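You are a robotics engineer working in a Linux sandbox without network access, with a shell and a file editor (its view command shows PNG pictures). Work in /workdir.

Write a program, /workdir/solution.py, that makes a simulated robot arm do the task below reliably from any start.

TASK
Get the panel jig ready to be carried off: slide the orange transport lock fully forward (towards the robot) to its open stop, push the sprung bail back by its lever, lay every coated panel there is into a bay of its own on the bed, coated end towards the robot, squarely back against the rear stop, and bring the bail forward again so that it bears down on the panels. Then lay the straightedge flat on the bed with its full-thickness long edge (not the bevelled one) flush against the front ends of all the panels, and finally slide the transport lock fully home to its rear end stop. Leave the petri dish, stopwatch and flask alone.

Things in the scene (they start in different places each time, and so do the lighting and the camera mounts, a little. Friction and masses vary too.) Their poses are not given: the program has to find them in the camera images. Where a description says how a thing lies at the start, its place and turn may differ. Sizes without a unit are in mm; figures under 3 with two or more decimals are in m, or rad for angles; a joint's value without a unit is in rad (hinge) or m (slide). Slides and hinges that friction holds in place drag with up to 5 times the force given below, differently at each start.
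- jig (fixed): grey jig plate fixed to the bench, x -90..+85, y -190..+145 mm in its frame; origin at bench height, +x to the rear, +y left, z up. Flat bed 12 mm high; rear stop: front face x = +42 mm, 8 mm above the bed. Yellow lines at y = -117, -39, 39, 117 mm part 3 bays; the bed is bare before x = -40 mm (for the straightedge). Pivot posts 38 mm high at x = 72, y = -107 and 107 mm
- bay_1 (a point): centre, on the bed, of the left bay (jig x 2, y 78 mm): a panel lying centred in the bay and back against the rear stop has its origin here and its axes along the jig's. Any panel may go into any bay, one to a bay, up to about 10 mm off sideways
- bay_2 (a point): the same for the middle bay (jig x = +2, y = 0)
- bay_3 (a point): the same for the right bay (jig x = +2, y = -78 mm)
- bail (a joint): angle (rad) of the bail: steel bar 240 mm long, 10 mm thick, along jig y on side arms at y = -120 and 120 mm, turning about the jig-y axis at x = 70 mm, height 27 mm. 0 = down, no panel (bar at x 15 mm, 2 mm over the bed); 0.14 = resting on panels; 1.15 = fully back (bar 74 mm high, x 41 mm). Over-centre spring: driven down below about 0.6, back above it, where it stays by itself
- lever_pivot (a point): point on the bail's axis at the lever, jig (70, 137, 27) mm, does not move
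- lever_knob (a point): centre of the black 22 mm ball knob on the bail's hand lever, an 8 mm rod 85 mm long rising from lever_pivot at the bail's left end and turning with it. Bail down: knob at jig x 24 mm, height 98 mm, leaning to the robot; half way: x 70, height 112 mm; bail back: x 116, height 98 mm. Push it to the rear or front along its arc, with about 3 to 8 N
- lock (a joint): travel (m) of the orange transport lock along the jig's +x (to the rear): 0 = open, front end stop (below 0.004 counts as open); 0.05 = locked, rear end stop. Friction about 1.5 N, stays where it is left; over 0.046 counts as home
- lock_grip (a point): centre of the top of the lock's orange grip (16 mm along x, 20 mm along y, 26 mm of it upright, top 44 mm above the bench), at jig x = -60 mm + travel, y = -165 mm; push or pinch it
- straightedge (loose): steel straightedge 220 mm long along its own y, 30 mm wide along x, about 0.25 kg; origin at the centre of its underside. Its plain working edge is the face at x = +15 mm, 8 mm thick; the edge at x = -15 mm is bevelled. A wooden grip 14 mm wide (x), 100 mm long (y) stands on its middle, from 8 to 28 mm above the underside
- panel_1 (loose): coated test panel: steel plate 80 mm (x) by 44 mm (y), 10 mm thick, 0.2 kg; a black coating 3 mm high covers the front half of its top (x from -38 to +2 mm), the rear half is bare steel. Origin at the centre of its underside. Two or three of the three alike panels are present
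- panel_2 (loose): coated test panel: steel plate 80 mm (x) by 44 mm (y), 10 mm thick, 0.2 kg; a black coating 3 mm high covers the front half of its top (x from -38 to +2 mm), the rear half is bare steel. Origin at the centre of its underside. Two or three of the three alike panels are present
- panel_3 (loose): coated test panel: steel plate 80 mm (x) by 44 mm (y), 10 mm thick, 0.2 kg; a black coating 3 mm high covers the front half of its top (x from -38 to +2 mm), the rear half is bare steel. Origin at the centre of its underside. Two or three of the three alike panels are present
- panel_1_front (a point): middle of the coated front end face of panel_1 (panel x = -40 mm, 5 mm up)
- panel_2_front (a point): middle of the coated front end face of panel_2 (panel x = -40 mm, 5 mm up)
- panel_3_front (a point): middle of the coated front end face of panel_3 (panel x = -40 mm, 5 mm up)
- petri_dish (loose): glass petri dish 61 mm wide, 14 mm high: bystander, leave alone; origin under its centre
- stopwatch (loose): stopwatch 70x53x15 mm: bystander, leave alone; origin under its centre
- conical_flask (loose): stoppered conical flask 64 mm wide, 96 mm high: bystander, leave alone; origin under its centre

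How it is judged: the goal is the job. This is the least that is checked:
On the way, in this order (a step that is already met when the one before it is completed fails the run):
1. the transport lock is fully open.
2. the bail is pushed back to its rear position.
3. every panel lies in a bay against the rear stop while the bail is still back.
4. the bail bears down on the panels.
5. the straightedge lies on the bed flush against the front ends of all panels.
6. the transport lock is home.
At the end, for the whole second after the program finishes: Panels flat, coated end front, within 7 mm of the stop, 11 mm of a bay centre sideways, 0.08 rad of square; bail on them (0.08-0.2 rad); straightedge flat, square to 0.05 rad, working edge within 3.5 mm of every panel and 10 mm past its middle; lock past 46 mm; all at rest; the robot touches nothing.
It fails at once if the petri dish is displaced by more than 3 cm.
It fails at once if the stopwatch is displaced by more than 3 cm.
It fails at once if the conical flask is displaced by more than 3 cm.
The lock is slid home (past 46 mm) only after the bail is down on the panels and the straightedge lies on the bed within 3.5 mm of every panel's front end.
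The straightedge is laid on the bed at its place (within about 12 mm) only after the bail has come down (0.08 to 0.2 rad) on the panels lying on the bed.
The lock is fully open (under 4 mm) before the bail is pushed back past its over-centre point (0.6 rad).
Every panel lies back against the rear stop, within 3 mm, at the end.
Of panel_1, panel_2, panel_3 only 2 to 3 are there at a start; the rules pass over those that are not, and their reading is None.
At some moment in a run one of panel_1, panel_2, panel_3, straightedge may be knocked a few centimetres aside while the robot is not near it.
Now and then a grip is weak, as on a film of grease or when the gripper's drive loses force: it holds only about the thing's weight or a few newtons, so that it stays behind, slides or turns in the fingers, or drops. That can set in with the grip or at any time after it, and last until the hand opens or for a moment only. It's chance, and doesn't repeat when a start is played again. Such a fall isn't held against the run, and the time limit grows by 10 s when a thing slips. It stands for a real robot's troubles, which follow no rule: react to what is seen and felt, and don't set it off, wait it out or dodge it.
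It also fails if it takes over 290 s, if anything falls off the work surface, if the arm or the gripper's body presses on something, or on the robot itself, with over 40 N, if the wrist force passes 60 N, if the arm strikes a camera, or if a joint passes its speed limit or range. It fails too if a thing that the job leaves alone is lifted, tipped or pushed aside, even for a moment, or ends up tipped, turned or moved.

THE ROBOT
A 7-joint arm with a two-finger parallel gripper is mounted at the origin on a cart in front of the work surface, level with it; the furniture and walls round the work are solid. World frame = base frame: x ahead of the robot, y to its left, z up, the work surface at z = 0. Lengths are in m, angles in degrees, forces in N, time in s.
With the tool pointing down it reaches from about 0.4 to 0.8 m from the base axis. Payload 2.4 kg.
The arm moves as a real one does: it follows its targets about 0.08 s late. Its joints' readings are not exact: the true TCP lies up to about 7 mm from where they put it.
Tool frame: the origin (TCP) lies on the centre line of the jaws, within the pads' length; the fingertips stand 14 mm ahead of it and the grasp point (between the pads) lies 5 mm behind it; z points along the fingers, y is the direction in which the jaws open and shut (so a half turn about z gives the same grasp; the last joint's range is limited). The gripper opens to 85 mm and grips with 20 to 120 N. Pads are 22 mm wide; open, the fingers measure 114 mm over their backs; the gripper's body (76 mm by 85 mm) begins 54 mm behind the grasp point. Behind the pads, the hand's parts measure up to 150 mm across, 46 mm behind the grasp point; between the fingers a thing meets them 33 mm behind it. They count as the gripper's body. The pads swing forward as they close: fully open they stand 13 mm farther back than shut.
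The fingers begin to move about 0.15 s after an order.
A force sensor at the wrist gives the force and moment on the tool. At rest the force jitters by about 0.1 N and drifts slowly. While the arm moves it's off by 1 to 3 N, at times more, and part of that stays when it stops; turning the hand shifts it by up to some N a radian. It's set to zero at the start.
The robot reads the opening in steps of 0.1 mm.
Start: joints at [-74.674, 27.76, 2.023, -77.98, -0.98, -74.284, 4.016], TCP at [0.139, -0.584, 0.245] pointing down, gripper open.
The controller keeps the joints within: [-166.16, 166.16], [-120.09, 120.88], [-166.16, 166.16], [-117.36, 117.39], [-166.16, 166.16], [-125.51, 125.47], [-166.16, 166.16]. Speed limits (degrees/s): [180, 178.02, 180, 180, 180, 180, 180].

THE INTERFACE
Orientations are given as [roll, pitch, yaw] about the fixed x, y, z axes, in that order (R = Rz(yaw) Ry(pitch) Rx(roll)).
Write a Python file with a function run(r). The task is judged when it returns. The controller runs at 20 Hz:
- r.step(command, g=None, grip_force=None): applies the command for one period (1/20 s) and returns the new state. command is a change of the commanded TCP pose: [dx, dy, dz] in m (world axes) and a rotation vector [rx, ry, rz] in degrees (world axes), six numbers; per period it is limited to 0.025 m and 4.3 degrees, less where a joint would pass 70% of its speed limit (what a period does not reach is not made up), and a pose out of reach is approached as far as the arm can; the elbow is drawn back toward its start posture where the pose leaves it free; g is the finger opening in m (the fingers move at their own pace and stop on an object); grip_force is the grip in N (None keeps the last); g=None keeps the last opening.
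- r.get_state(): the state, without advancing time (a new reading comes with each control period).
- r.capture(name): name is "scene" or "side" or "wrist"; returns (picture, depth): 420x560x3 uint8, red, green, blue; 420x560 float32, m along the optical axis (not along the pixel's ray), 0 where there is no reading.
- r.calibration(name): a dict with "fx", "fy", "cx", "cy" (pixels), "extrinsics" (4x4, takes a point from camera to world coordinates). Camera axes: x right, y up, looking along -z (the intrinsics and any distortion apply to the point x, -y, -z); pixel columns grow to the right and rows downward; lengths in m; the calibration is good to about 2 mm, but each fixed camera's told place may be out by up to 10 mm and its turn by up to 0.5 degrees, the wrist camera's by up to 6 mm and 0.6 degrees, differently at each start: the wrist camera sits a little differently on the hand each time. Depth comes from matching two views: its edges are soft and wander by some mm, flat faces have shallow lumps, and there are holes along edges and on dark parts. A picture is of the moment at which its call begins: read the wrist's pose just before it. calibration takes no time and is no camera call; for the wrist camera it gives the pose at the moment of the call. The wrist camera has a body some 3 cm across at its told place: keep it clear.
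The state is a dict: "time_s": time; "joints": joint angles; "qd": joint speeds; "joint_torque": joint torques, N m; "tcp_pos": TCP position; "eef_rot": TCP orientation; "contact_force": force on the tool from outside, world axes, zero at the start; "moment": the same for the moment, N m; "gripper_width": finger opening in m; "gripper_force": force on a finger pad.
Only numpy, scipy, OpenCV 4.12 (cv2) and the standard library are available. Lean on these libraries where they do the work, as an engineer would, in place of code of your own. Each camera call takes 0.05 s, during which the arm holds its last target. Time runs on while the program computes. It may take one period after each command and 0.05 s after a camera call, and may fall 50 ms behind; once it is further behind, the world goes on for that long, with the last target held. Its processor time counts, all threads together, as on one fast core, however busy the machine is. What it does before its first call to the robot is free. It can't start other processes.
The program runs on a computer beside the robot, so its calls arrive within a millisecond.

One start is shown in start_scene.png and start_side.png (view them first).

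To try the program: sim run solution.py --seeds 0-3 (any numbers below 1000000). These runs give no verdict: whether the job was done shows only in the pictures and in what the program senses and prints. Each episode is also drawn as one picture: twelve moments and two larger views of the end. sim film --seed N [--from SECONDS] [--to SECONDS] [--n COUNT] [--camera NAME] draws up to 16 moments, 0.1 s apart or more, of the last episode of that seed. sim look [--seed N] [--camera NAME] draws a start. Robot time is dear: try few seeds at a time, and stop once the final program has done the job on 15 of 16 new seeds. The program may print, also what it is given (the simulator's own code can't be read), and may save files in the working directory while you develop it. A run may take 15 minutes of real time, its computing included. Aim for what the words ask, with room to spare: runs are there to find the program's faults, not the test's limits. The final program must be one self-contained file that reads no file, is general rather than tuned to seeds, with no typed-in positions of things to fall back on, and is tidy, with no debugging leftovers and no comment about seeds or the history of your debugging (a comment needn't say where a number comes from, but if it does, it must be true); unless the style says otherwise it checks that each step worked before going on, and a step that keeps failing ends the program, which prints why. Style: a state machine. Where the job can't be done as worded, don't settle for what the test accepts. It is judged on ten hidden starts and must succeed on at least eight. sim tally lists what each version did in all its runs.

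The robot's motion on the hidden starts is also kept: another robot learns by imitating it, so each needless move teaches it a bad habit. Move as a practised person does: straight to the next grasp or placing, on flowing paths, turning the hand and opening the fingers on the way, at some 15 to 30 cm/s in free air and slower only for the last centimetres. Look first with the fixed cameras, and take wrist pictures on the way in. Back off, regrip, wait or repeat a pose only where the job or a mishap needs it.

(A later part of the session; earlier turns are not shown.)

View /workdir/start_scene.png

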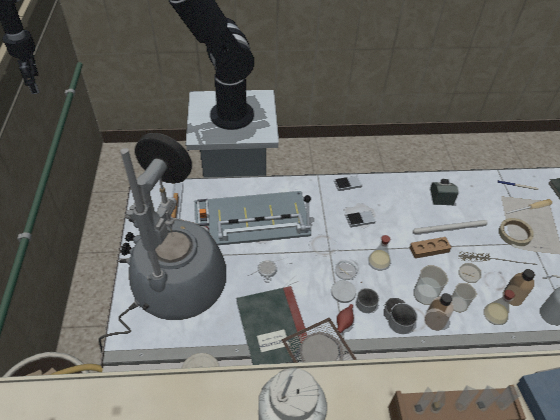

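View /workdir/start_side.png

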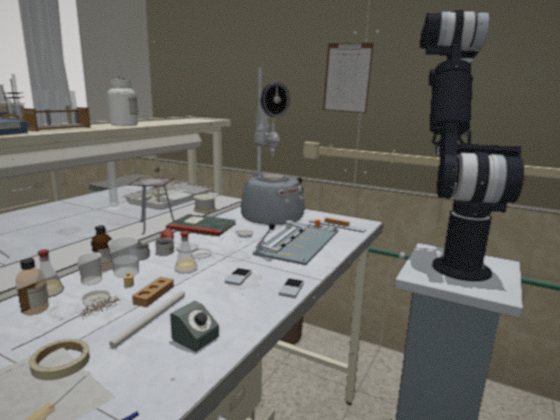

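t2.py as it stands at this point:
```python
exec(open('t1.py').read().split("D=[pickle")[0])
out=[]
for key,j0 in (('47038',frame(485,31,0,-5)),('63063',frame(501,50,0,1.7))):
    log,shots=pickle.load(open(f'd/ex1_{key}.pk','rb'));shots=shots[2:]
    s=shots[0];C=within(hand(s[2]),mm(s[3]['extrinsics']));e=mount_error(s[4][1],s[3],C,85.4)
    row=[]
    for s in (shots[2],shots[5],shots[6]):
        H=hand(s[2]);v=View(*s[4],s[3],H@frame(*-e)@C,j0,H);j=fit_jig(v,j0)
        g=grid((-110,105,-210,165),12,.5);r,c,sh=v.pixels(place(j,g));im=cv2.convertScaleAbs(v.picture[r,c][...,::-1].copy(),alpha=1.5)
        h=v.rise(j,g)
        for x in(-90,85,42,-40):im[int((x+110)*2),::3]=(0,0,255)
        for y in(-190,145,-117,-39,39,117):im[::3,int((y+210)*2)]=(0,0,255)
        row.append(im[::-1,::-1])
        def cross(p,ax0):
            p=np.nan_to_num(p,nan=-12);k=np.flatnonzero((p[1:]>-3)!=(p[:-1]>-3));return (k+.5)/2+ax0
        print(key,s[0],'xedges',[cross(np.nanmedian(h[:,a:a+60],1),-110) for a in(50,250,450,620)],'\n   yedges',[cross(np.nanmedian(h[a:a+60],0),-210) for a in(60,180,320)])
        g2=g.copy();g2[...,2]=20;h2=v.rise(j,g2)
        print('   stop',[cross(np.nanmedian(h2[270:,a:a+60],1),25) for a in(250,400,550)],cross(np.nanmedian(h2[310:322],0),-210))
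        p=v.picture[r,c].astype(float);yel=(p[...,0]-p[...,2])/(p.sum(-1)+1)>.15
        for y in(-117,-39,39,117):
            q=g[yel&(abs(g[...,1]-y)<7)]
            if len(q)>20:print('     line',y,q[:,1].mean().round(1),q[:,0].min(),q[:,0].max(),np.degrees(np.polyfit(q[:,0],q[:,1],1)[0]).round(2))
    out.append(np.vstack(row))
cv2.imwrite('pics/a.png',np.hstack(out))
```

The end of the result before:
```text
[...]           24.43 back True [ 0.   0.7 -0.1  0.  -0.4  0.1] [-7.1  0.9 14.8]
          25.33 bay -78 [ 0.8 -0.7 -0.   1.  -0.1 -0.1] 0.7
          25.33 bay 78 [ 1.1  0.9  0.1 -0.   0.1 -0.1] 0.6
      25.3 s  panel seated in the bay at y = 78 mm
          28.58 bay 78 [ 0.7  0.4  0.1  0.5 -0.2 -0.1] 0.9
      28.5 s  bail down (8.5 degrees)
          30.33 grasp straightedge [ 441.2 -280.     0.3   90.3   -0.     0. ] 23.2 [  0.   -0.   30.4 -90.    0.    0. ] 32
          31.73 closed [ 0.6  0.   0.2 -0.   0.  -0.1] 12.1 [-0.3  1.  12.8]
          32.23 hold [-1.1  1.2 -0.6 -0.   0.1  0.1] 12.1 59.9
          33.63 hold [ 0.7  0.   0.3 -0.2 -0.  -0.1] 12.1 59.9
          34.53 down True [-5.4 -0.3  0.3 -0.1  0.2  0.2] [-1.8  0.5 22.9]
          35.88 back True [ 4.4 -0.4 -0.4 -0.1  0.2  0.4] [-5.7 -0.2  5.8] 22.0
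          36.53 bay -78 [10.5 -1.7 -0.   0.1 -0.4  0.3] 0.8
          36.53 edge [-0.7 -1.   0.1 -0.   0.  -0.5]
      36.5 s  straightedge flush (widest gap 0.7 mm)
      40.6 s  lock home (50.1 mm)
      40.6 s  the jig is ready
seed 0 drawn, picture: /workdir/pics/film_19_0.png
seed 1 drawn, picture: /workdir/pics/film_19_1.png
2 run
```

View /workdir/pics/film_19_0.png

```bash
cd /workdir; cat > sh.py <<'E'
import sys,pickle,cv2,numpy as np
log,shots=pickle.load(open(f'd/run_{sys.argv[1]}.pk','rb'))
a,b=(float(sys.argv[2]),float(sys.argv[3])) if len(sys.argv)>2 else (0.1,999)
ims=[]
for n,st,c,(im,dep) in shots:
    if a<=st['time_s']<=b:
        im=cv2.convertScaleAbs(im[...,::-1].copy(),alpha=1.3);cv2.putText(im,'%.2f z%.0f'%(st['time_s'],st['tcp_pos'][2]*1e3),(5,25),0,.8,(0,0,255),2);ims.append(im)
k=5 if len(ims)>9 else 3
while len(ims)%k:ims.append(ims[0]*0)
o=np.vstack([np.hstack(ims[i:i+k]) for i in range(0,len(ims),k)])
cv2.imwrite('pics/a.png',cv2.resize(o,None,fx=.7,fy=.7,interpolation=cv2.INTER_AREA) if k==5 else o)
E
python3 sh.py 47038
cat > lg.py <<'E'
import sys,pickle,numpy as np
np.set_printoptions(suppress=True,precision=1,linewidth=200)
log,shots=pickle.load(open(f'd/run_{sys.argv[1]}.pk','rb'))
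for c,g,s in log:
    if float(sys.argv[2])<=s['time_s']<=float(sys.argv[3]):print('%.2f'%s['time_s'],np.array(c)*[1e3,1e3,1e3,1,1,1],s['tcp_pos']*1e3,'%.1f'%s['eef_rot'][2],s['contact_force'],'g%.0f w%.1f f%.0f'%(g*1e3,s['gripper_width']*1e3,s['gripper_force']))
E
python3 lg.py 47038 11.2 12.7; python3 lg.py 47038 22.3 24.2;python3 lg.py 09969 34 36.2
```

View /workdir/pics/a.png

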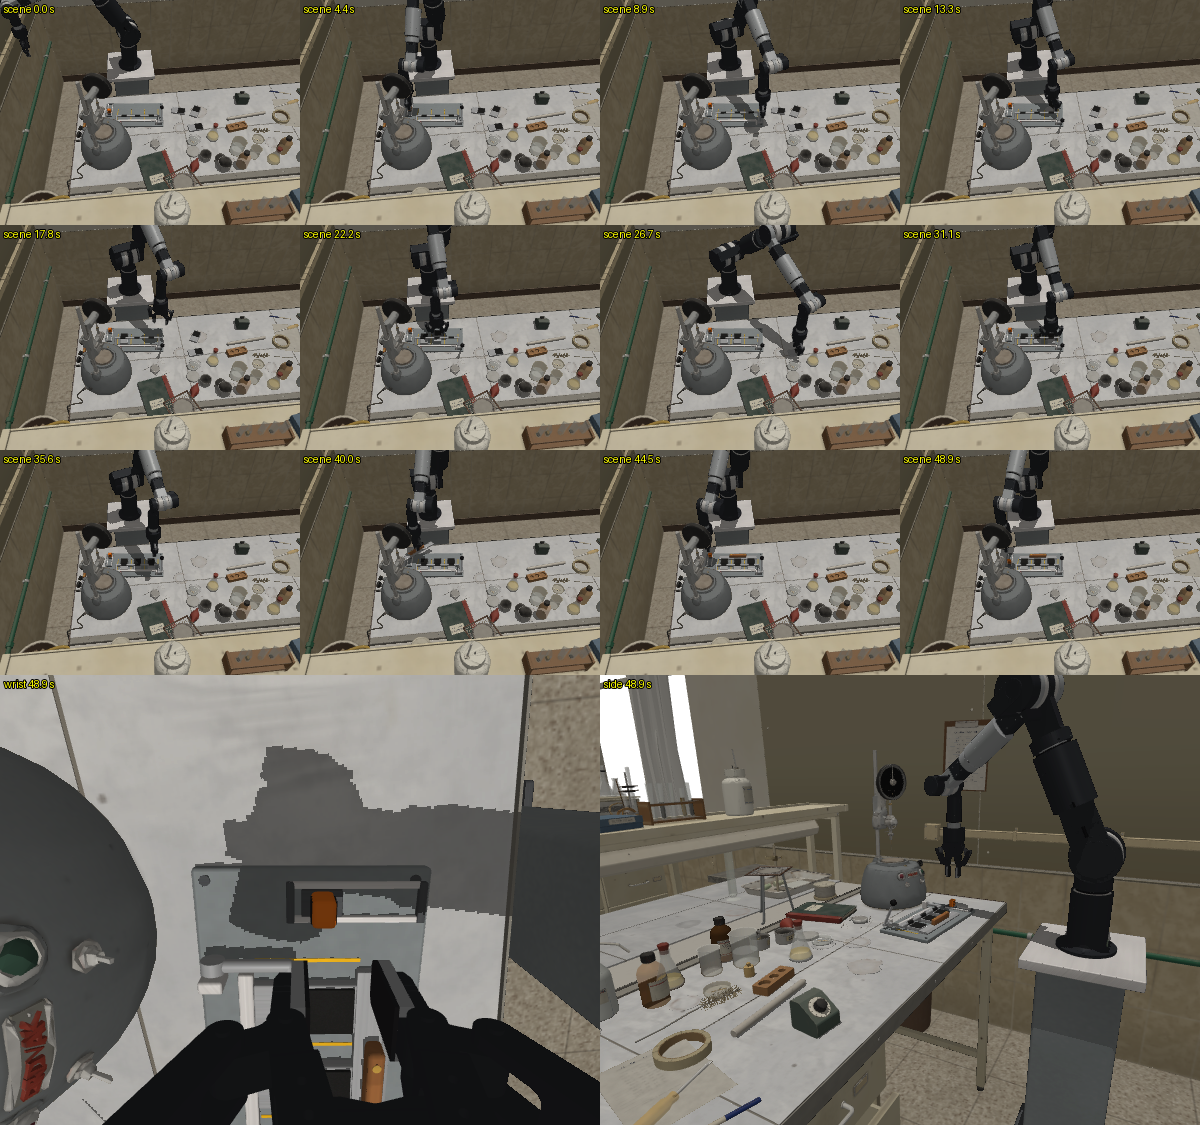

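```text
11.24 [-0.1 -0.1 -8.7  0.  -0.   0.1] [474.6 269.7  69.8] -106.8 [0.6 0.1 0.1] g58 w58.0 f0
11.29 [-0.1 -0.1 -8.7  0.  -0.   0.1] [474.4 269.6  61.2] -106.7 [ 0.3 -0.6  0.2] g58 w58.0 f0
11.34 [-0.  -0.  -8.3  0.  -0.   0. ] [474.4 269.4  52.5] -106.6 [ 0.6 -0.2 -0.1] g58 w58.0 f0
11.39 [-0.   0.  -7.4  0.  -0.   0. ] [474.3 269.3  44. ] -106.5 [ 0.7 -0.5 -0.3] g58 w58.0 f0
11.44 [-0.   0.  -6.2  0.  -0.   0. ] [474.1 269.2  36.1] -106.5 [ 0.7 -0.9 -1.2] g58 w58.0 f0
11.49 [-0.  0. -5.  0. -0.  0.] [473.9 269.1  29.1] -106.4 [ 0.6 -0.1 -1.5] g58 w58.0 f0
11.54 [-0.   0.1 -3.7  0.  -0.   0. ] [473.7 269.3  23.4] -106.4 [ 0.8 -0.8 -1.1] g58 w58.0 f0
11.59 [ 0.   0.1 -2.6  0.  -0.   0. ] [473.5 269.7  19.2] -106.4 [ 0.5 -0.1 -0.3] g58 w58.0 f0
11.64 [ 0.   0.1 -1.6  0.  -0.   0. ] [473.5 270.   16.3] -106.4 [ 0.7 -0.6  0.3] g58 w58.0 f0
11.69 [ 0.   0.1 -0.9  0.  -0.   0. ] [473.6 270.3  14.5] -106.4 [ 0.6 -0.6  0. ] g58 w58.0 f0
11.74 [ 0.   0.  -0.3  0.  -0.   0. ] [473.8 270.6  13.6] -106.3 [ 0.9 -0.6 -0.1] g0 w58.0 f0
11.79 [ 0.   0.  -0.1  0.   0.   0. ] [473.9 270.8  13.4] -106.3 [ 0.8 -0.3 -0.2] g0 w58.0 f0
11.84 [0. 0. 0. 0. 0. 0.] [474.  271.   13.3] -106.3 [ 0.7 -0.4  0.1] g0 w58.0 f0
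11.89 [0. 0. 0. 0. 0. 0.] [474.  271.   13.3] -106.3 [ 1.  -0.4 -0.2] g0 w52.1 f0
11.94 [0. 0. 0. 0. 0. 0.] [473.9 271.   13.3] -106.3 [-2.8  1.1  4.3] g0 w44.8 f2
11.99 [0. 0. 0. 0. 0. 0.] [474.3 271.2  13.7] -106.3 [ 1.  -1.  15.5] g0 w42.0 f61
12.04 [0. 0. 0. 0. 0. 0.] [474.3 271.2  13.7] -106.3 [ 1.  -1.3  9.7] g0 w42.0 f60
12.09 [0. 0. 0. 0. 0. 0.] [474.3 271.2  13.7] -106.3 [ 1.  -1.2 10. ] g0 w42.0 f60
12.14 [0.  0.  0.1 0.  0.  0. ] [474.3 271.2  13.7] -106.3 [ 0.9 -1.3  9.8] g0 w42.0 f60
12.19 [-0.1 -0.1  0.6 -0.   0.  -0. ] [474.3 271.2  13.7] -106.3 [ 1.  -1.3  9.8] g0 w42.0 f60
12.24 [-0.  -0.   1.5 -0.   0.  -0. ] [474.2 271.2  13.7] -106.3 [ 1.4 -0.4  1.3] g0 w42.0 f60
12.29 [-0.  -0.   2.8 -0.   0.  -0. ] [473.8 271.   14.1] -106.3 [ 1.   0.1 -2.5] g0 w42.1 f57
12.34 [ 0.1  0.   4.2 -0.   0.  -0. ] [472.9 270.5  15.6] -106.3 [ 0.8  0.1 -2.6] g0 w43.0 f33
12.39 [ 0.1  0.1  5.1  0.  -0.  -0. ] [472.1 270.   18.6] -106.3 [ 0.2 -0.2 -3.2] g0 w43.1 f30
12.44 [ 0.1 -0.2  5.5  0.  -0.   0.1] [471.8 269.9  23.3] -106.3 [-0.1 -0.1 -2.3] g0 w43.1 f29
12.49 [ 0.1 -1.3  5.1  0.  -0.   0.5] [472.2 270.3  29.2] -106.2 [ 0.3  0.6 -2.2] g0 w43.1 f29
12.59 [-0.1 -3.4  4.2  0.  -0.   1.1] [474.  270.5  39.1] -105.6 [ 0.6  1.3 -1.8] g0 w43.1 f29
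12.64 [-0.3 -6.1  2.9 -0.  -0.   2. ] [474.8 268.6  42.1] -104.7 [ 0.5  1.3 -1.7] g0 w43.1 f29
12.69 [-0.4 -8.8  1.6 -0.  -0.   2.8] [475.2 264.1  45. ] -103.0 [ 0.6  1.  -1.6] g0 w43.1 f29
22.34 [ 0.8 -0.1 -1.8  0.  -0.   0. ] [477.4  31.   33.7] -4.2 [-1.3 -0.4 -2.1] g0 w42.0 f61
22.39 [ 0.3 -0.  -1.5  0.  -0.   0. ] [478.3  30.7  31.5] -4.2 [-1.6 -0.2 -2.2] g0 w42.0 f61
22.44 [ 0.1 -0.  -1.1  0.  -0.   0. ] [478.6  30.3  29.9] -4.3 [-1.7 -0.4 -2.1] g0 w42.0 f61
22.49 [ 0.   0.  -0.8  0.   0.   0. ] [478.6  29.7  28.7] -4.3 [-2.  -0.7 -2.1] g0 w42.0 f61
22.54 [ 0.   0.  -0.6  0.   0.   0. ] [478.7  29.3  27.9] -4.4 [-1.7 -0.7 -2. ] g0 w42.0 f61
22.59 [ 0.   0.  -0.5  0.   0.   0. ] [478.8  29.2  27.4] -4.4 [-1.8 -0.7 -1.7] g0 w42.0 f61
22.64 [ 0.   0.  -0.5  0.   0.   0. ] [478.8  29.2  27. ] -4.4 [-1.9 -0.8 -1.8] g0 w42.0 f61
22.69 [ 0.   0.  -0.5  0.   0.   0. ] [478.8  29.2  26.6] -4.4 [-1.8 -0.7 -1.7] g0 w42.0 f61
22.74 [ 0.   0.  -0.5  0.   0.   0. ] [479.   29.4  26.2] -4.4 [-2.  -0.7  0.2] g0 w42.0 f61
22.79 [ 0.   0.  -0.5  0.   0.   0. ] [479.1  29.4  26.1] -4.4 [-4.3 -0.7 10.5] g0 w42.0 f62
22.84 [ 0.1 -0.7  0.7  0.   0.   0. ] [479.3  29.4  26.1] -4.4 [-3.8 -0.3  9.7] g0 w42.0 f62
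22.89 [ 0. -0.  0.  0.  0.  0.] [479.6  29.3  26.2] -4.4 [-2.2  0.1  2.3] g0 w42.0 f61
22.94 [ 0.1 -0.   0.   0.   0.   0. ] [479.7  29.2  26.2] -4.4 [-2.   0.1  2.1] g0 w42.0 f61
22.99 [ 0.1 -0.   0.1  0.   0.   0. ] [479.7  29.2  26.2] -4.3 [-2.8 -0.1  3.8] g0 w42.0 f62
23.04 [ 0.2 -0.   0.1  0.   0.   0. ] [479.8  29.2  26.2] -4.3 [-3.  -0.4  4.4] g0 w42.0 f62
23.09 [ 0.4 -0.   0.1  0.   0.   0. ] [480.1  29.1  26.2] -4.3 [-3.  -0.5  4.2] g0 w42.0 f62
23.14 [ 0.4 -0.   0.1  0.   0.   0. ] [480.4  29.1  26.2] -4.3 [-2.9 -0.4  4. ] g0 w42.0 f62
23.19 [ 0.5 -0.   0.   0.   0.   0. ] [480.6  29.1  26.2] -4.3 [-3.2 -0.5  4.1] g0 w42.0 f62
23.24 [ 0.5 -0.   0.   0.   0.   0. ] [481.   29.   26.2] -4.3 [-3.2 -0.6  4.5] g0 w42.0 f62
23.29 [ 0.5 -0.   0.   0.   0.   0. ] [481.5  29.   26.2] -4.3 [-3.2 -0.4  5. ] g0 w42.0 f62
23.34 [ 0.5 -0.   0.   0.   0.   0. ] [482.   29.   26.2] -4.3 [-3.1 -0.4  5.4] g0 w42.0 f62
23.39 [ 0.5 -0.   0.   0.   0.   0. ] [482.5  28.9  26.2] -4.3 [-3.4 -0.4  5.6] g0 w42.0 f62
23.44 [ 0.5 -0.   0.   0.   0.   0. ] [482.5  28.9  26.1] -4.3 [-5.4  0.3  8.2] g0 w42.0 f62
23.49 [ 0.5 -0.   0.   0.   0.   0. ] [482.6  28.9  26.1] -4.3 [-6.7  0.6  9.8] g0 w42.0 f62
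23.54 [ 0.5 -0.   0.   0.   0.   0. ] [482.6  28.9  26.1] -4.3 [-8.1  0.8 11.3] g0 w42.0 f62
23.59 [-1.7 -0.  -0.4  0.   0.   0. ] [482.6  28.9  26.1] -4.3 [-8.8  0.6 13.8] g0 w42.0 f63
23.64 [0. 0. 0. 0. 0. 0.] [482.6  28.9  26.1] -4.3 [-7.3  0.2 10.8] g54 w42.0 f62
23.69 [0. 0. 0. 0. 0. 0.] [482.6  28.9  26.1] -4.3 [-7.1  0.2 11.5] g54 w42.0 f62
23.74 [0. 0. 0. 0. 0. 0.] [482.6  28.9  26.1] -4.3 [-6.5  0.1  9.2] g54 w42.0 f62
23.79 [0. 0. 0. 0. 0. 0.] [483.2  29.   26. ] -4.3 [-1.1 -0.5  1. ] g54 w47.8 f0
23.84 [0. 0. 0. 0. 0. 0.] [483.6  28.9  25.9] -4.3 [-1.3 -0.6  0.4] g54 w53.6 f0
23.89 [0.  0.  0.3 0.  0.  0. ] [483.5  28.9  25.8] -4.3 [-1.6 -0.6  0. ] g54 w54.0 f0
23.94 [-0.1  0.   1.5 -0.   0.   0. ] [483.4  28.8  25.8] -4.3 [-1.5 -0.6  0.2] g54 w54.0 f0
23.99 [-0.1  0.   3.6 -0.   0.   0. ] [482.9  28.8  26.2] -4.3 [-1.5 -0.7 -0.6] g54 w54.0 f0
24.04 [-0.   0.   6.4 -0.  -0.   0. ] [481.5  28.6  28.1] -4.3 [-2.  -0.3 -1.2] g54 w54.0 f0
24.09 [ 0.  0.  9.  0. -0.  0.] [480.1  28.5  32.7] -4.3 [-2.3 -0.4 -1.5] g54 w54.0 f0
24.14 [ 0.   0.  11.1  0.  -0.   0. ] [479.7  28.4  40.5] -4.3 [-1.9 -0.4 -0.8] g54 w54.0 f0
24.19 [ 0.   0.  12.3  0.  -0.   0. ] [480.   28.4  50.9] -4.3 [-2.  -0.6 -0.7] g54 w54.0 f0
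34.03 [ 0.   0.2 -2.3  0.  -0.   0.1] [402.3 -37.4  52.2] -83.4 [-0.2 -0.4 -2.2] g0 w12.1 f60
34.08 [ 0.   0.  -1.8  0.  -0.   0. ] [402.1 -37.5  49.5] -83.3 [-0.3 -0.  -2.3] g0 w12.1 f60
34.13 [ 0.   0.  -1.3  0.  -0.   0. ] [401.9 -37.5  47.4] -83.3 [-0.2 -0.2 -2.2] g0 w12.1 f60
34.18 [ 0.  0. -1.  0.  0.  0.] [401.9 -37.5  45.8] -83.2 [-0.2 -0.2 -2.2] g0 w12.1 f60
34.23 [ 0.   0.  -0.8  0.   0.   0. ] [402.1 -37.3  44.8] -83.2 [-0.2 -0.3 -1.8] g0 w12.1 f60
34.28 [ 0.   0.  -0.6  0.   0.   0. ] [402.2 -37.   44. ] -83.2 [-0.2 -0.2 -1.9] g0 w12.1 f60
34.33 [ 0.   0.  -0.5  0.   0.   0. ] [402.4 -36.8  43.4] -83.2 [-0.2 -0.3 -1.8] g0 w12.1 f60
34.38 [ 0.   0.  -0.5  0.   0.   0. ] [402.4 -36.7  42.9] -83.1 [-0.2 -0.3 -1.8] g0 w12.1 f60
34.43 [ 0.   0.  -0.5  0.   0.   0. ] [402.5 -36.6  42.5] -83.1 [-0.1 -0.3 -1.4] g0 w12.1 f60
34.48 [ 0.   0.  -0.5  0.   0.   0. ] [402.6 -36.6  42.2] -83.1 [-1.3  0.8 17.2] g0 w12.1 f62
34.53 [-0.2 -0.5  0.5  0.   0.   0. ] [402.6 -36.6  42.2] -83.1 [-1.8  0.5 22.9] g0 w12.1 f63
34.58 [0. 0. 0. 0. 0. 0.] [402.6 -36.6  42.2] -83.1 [-2.   0.7 23.8] g22 w12.1 f63
34.63 [0. 0. 0. 0. 0. 0.] [402.6 -36.6  42.2] -83.0 [-2.2  0.7 24. ] g22 w12.1 f63
34.68 [0. 0. 0. 0. 0. 0.] [402.6 -36.6  42.2] -83.0 [-2.   0.7 23.9] g22 w12.1 f63
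34.73 [0. 0. 0. 0. 0. 0.] [402.6 -36.5  42. ] -83.1 [ 0.3 -0.1  0.6] g22 w18.0 f0
34.78 [0. 0. 0. 0. 0. 0.] [402.6 -36.5  41.9] -83.1 [ 0.1 -0.2  0.4] g22 w21.8 f0
34.83 [0. 0. 0. 0. 0. 0.] [402.5 -36.5  41.9] -83.1 [-0.1 -0.3  0.2] g22 w21.9 f0
34.88 [0.2 0.  0.  0.  0.  0. ] [402.5 -36.5  41.8] -83.1 [-0.  -0.2  0.3] g22 w22.0 f0
34.93 [0.5 0.1 0.  0.  0.  0. ] [402.5 -36.5  41.7] -83.1 [-0.  -0.3  0.3] g22 w22.0 f0
34.98 [0.8 0.1 0.  0.  0.  0. ] [402.3 -36.6  41.5] -83.1 [-0.  -0.2  0.4] g22 w22.0 f0
35.03 [1.  0.1 0.  0.  0.  0. ] [402.4 -36.8  41.3] -83.1 [-0.3 -0.4  0.1] g22 w22.0 f0
35.08 [1.1 0.1 0.  0.  0.  0. ] [403.2 -37.   41.3] -83.1 [-0.2 -0.3  0.1] g22 w22.0 f0
35.13 [1.  0.1 0.  0.  0.  0. ] [404.5 -37.   41.4] -83.2 [-0.1 -0.4  0.4] g22 w22.0 f0
35.18 [0.8 0.1 0.  0.  0.  0. ] [406.  -36.9  41.5] -83.2 [-0.1 -0.4  0.1] g22 w22.0 f0
35.23 [0.6 0.1 0.  0.  0.  0. ] [407.1 -36.7  41.6] -83.2 [-0.9 -0.1  0.2] g22 w22.0 f0
35.28 [0.5 0.1 0.  0.  0.  0. ] [407.9 -36.4  41.5] -83.2 [-0.6 -0.3  0.6] g22 w22.0 f0
35.33 [0.5 0.1 0.  0.  0.  0. ] [408.4 -36.3  41.5] -83.2 [-0.6 -0.4  0.6] g22 w22.0 f0
35.38 [0.5 0.1 0.  0.  0.  0. ] [408.9 -36.2  41.5] -83.2 [-0.5 -0.1 -0. ] g22 w22.0 f0
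35.43 [0.5 0.1 0.  0.  0.  0. ] [409.4 -36.   41.5] -83.2 [-0.5 -0.1  0. ] g22 w22.0 f0
35.48 [0.5 0.1 0.  0.  0.  0. ] [410.  -35.9  41.6] -83.2 [-0.4 -0.2  0.1] g22 w22.0 f0
35.53 [0.5 0.1 0.  0.  0.  0. ] [410.5 -35.8  41.6] -83.2 [-0.3 -0.4 -0.2] g22 w22.0 f0
35.58 [0.5 0.1 0.  0.  0.  0. ] [411.1 -35.7  41.6] -83.2 [-0.6 -0.2 -0.1] g22 w22.0 f0
35.63 [0.5 0.1 0.  0.  0.  0. ] [411.6 -35.6  41.6] -83.2 [-0.3 -0.4 -0.3] g22 w22.0 f0
35.68 [0.5 0.1 0.  0.  0.  0. ] [412.1 -35.5  41.6] -83.2 [-0.8 -0.2  0.1] g22 w22.0 f0
35.73 [0.5 0.1 0.  0.  0.  0. ] [412.3 -35.5  41.6] -83.2 [-2.1 -0.3  1. ] g22 w22.0 f1
35.78 [0.5 0.1 0.  0.  0.  0. ] [412.3 -35.5  41.6] -83.2 [-3.5 -0.3  2.9] g22 w22.0 f2
35.83 [0.5 0.1 0.  0.  0.  0. ] [412.5 -35.5  41.6] -83.2 [-4.8  0.1  4. ] g22 w22.0 f2
35.88 [-2.3 -0.3 -0.7  0.   0.   0. ] [412.5 -35.5  41.5] -83.2 [-5.7 -0.2  5.8] g22 w22.0 f3
35.93 [-0. -0.  0.  0.  0.  0.] [412.4 -35.4  41.4] -83.0 [-4.6 -0.5  4.7] g22 w22.0 f2
35.98 [-0.2 -0.   0.2  0.   0.   0. ] [412.4 -35.4  41.2] -83.0 [-3.7  0.2  3.4] g22 w22.0 f2
36.03 [-0.4 -0.   0.7  0.   0.   0. ] [412.4 -35.5  41.1] -83.1 [-2.2  0.7  1.7] g28 w22.0 f1
36.08 [-0.6 -0.1  2.3  0.  -0.   0. ] [412.3 -35.6  41.3] -83.1 [-0.4 -0.2 -0.5] g28 w22.0 f0
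36.13 [-0.7 -0.1  4.6  0.  -0.   0. ] [412.3 -35.7  42.6] -83.1 [ 0.4 -0.1 -0.6] g28 w22.0 f0
36.18 [-0.6 -0.1  7.4  0.  -0.   0. ] [411.1 -35.8  46. ] -83.2 [-0.  -0.1 -0.7] g28 w27.2 f0
```

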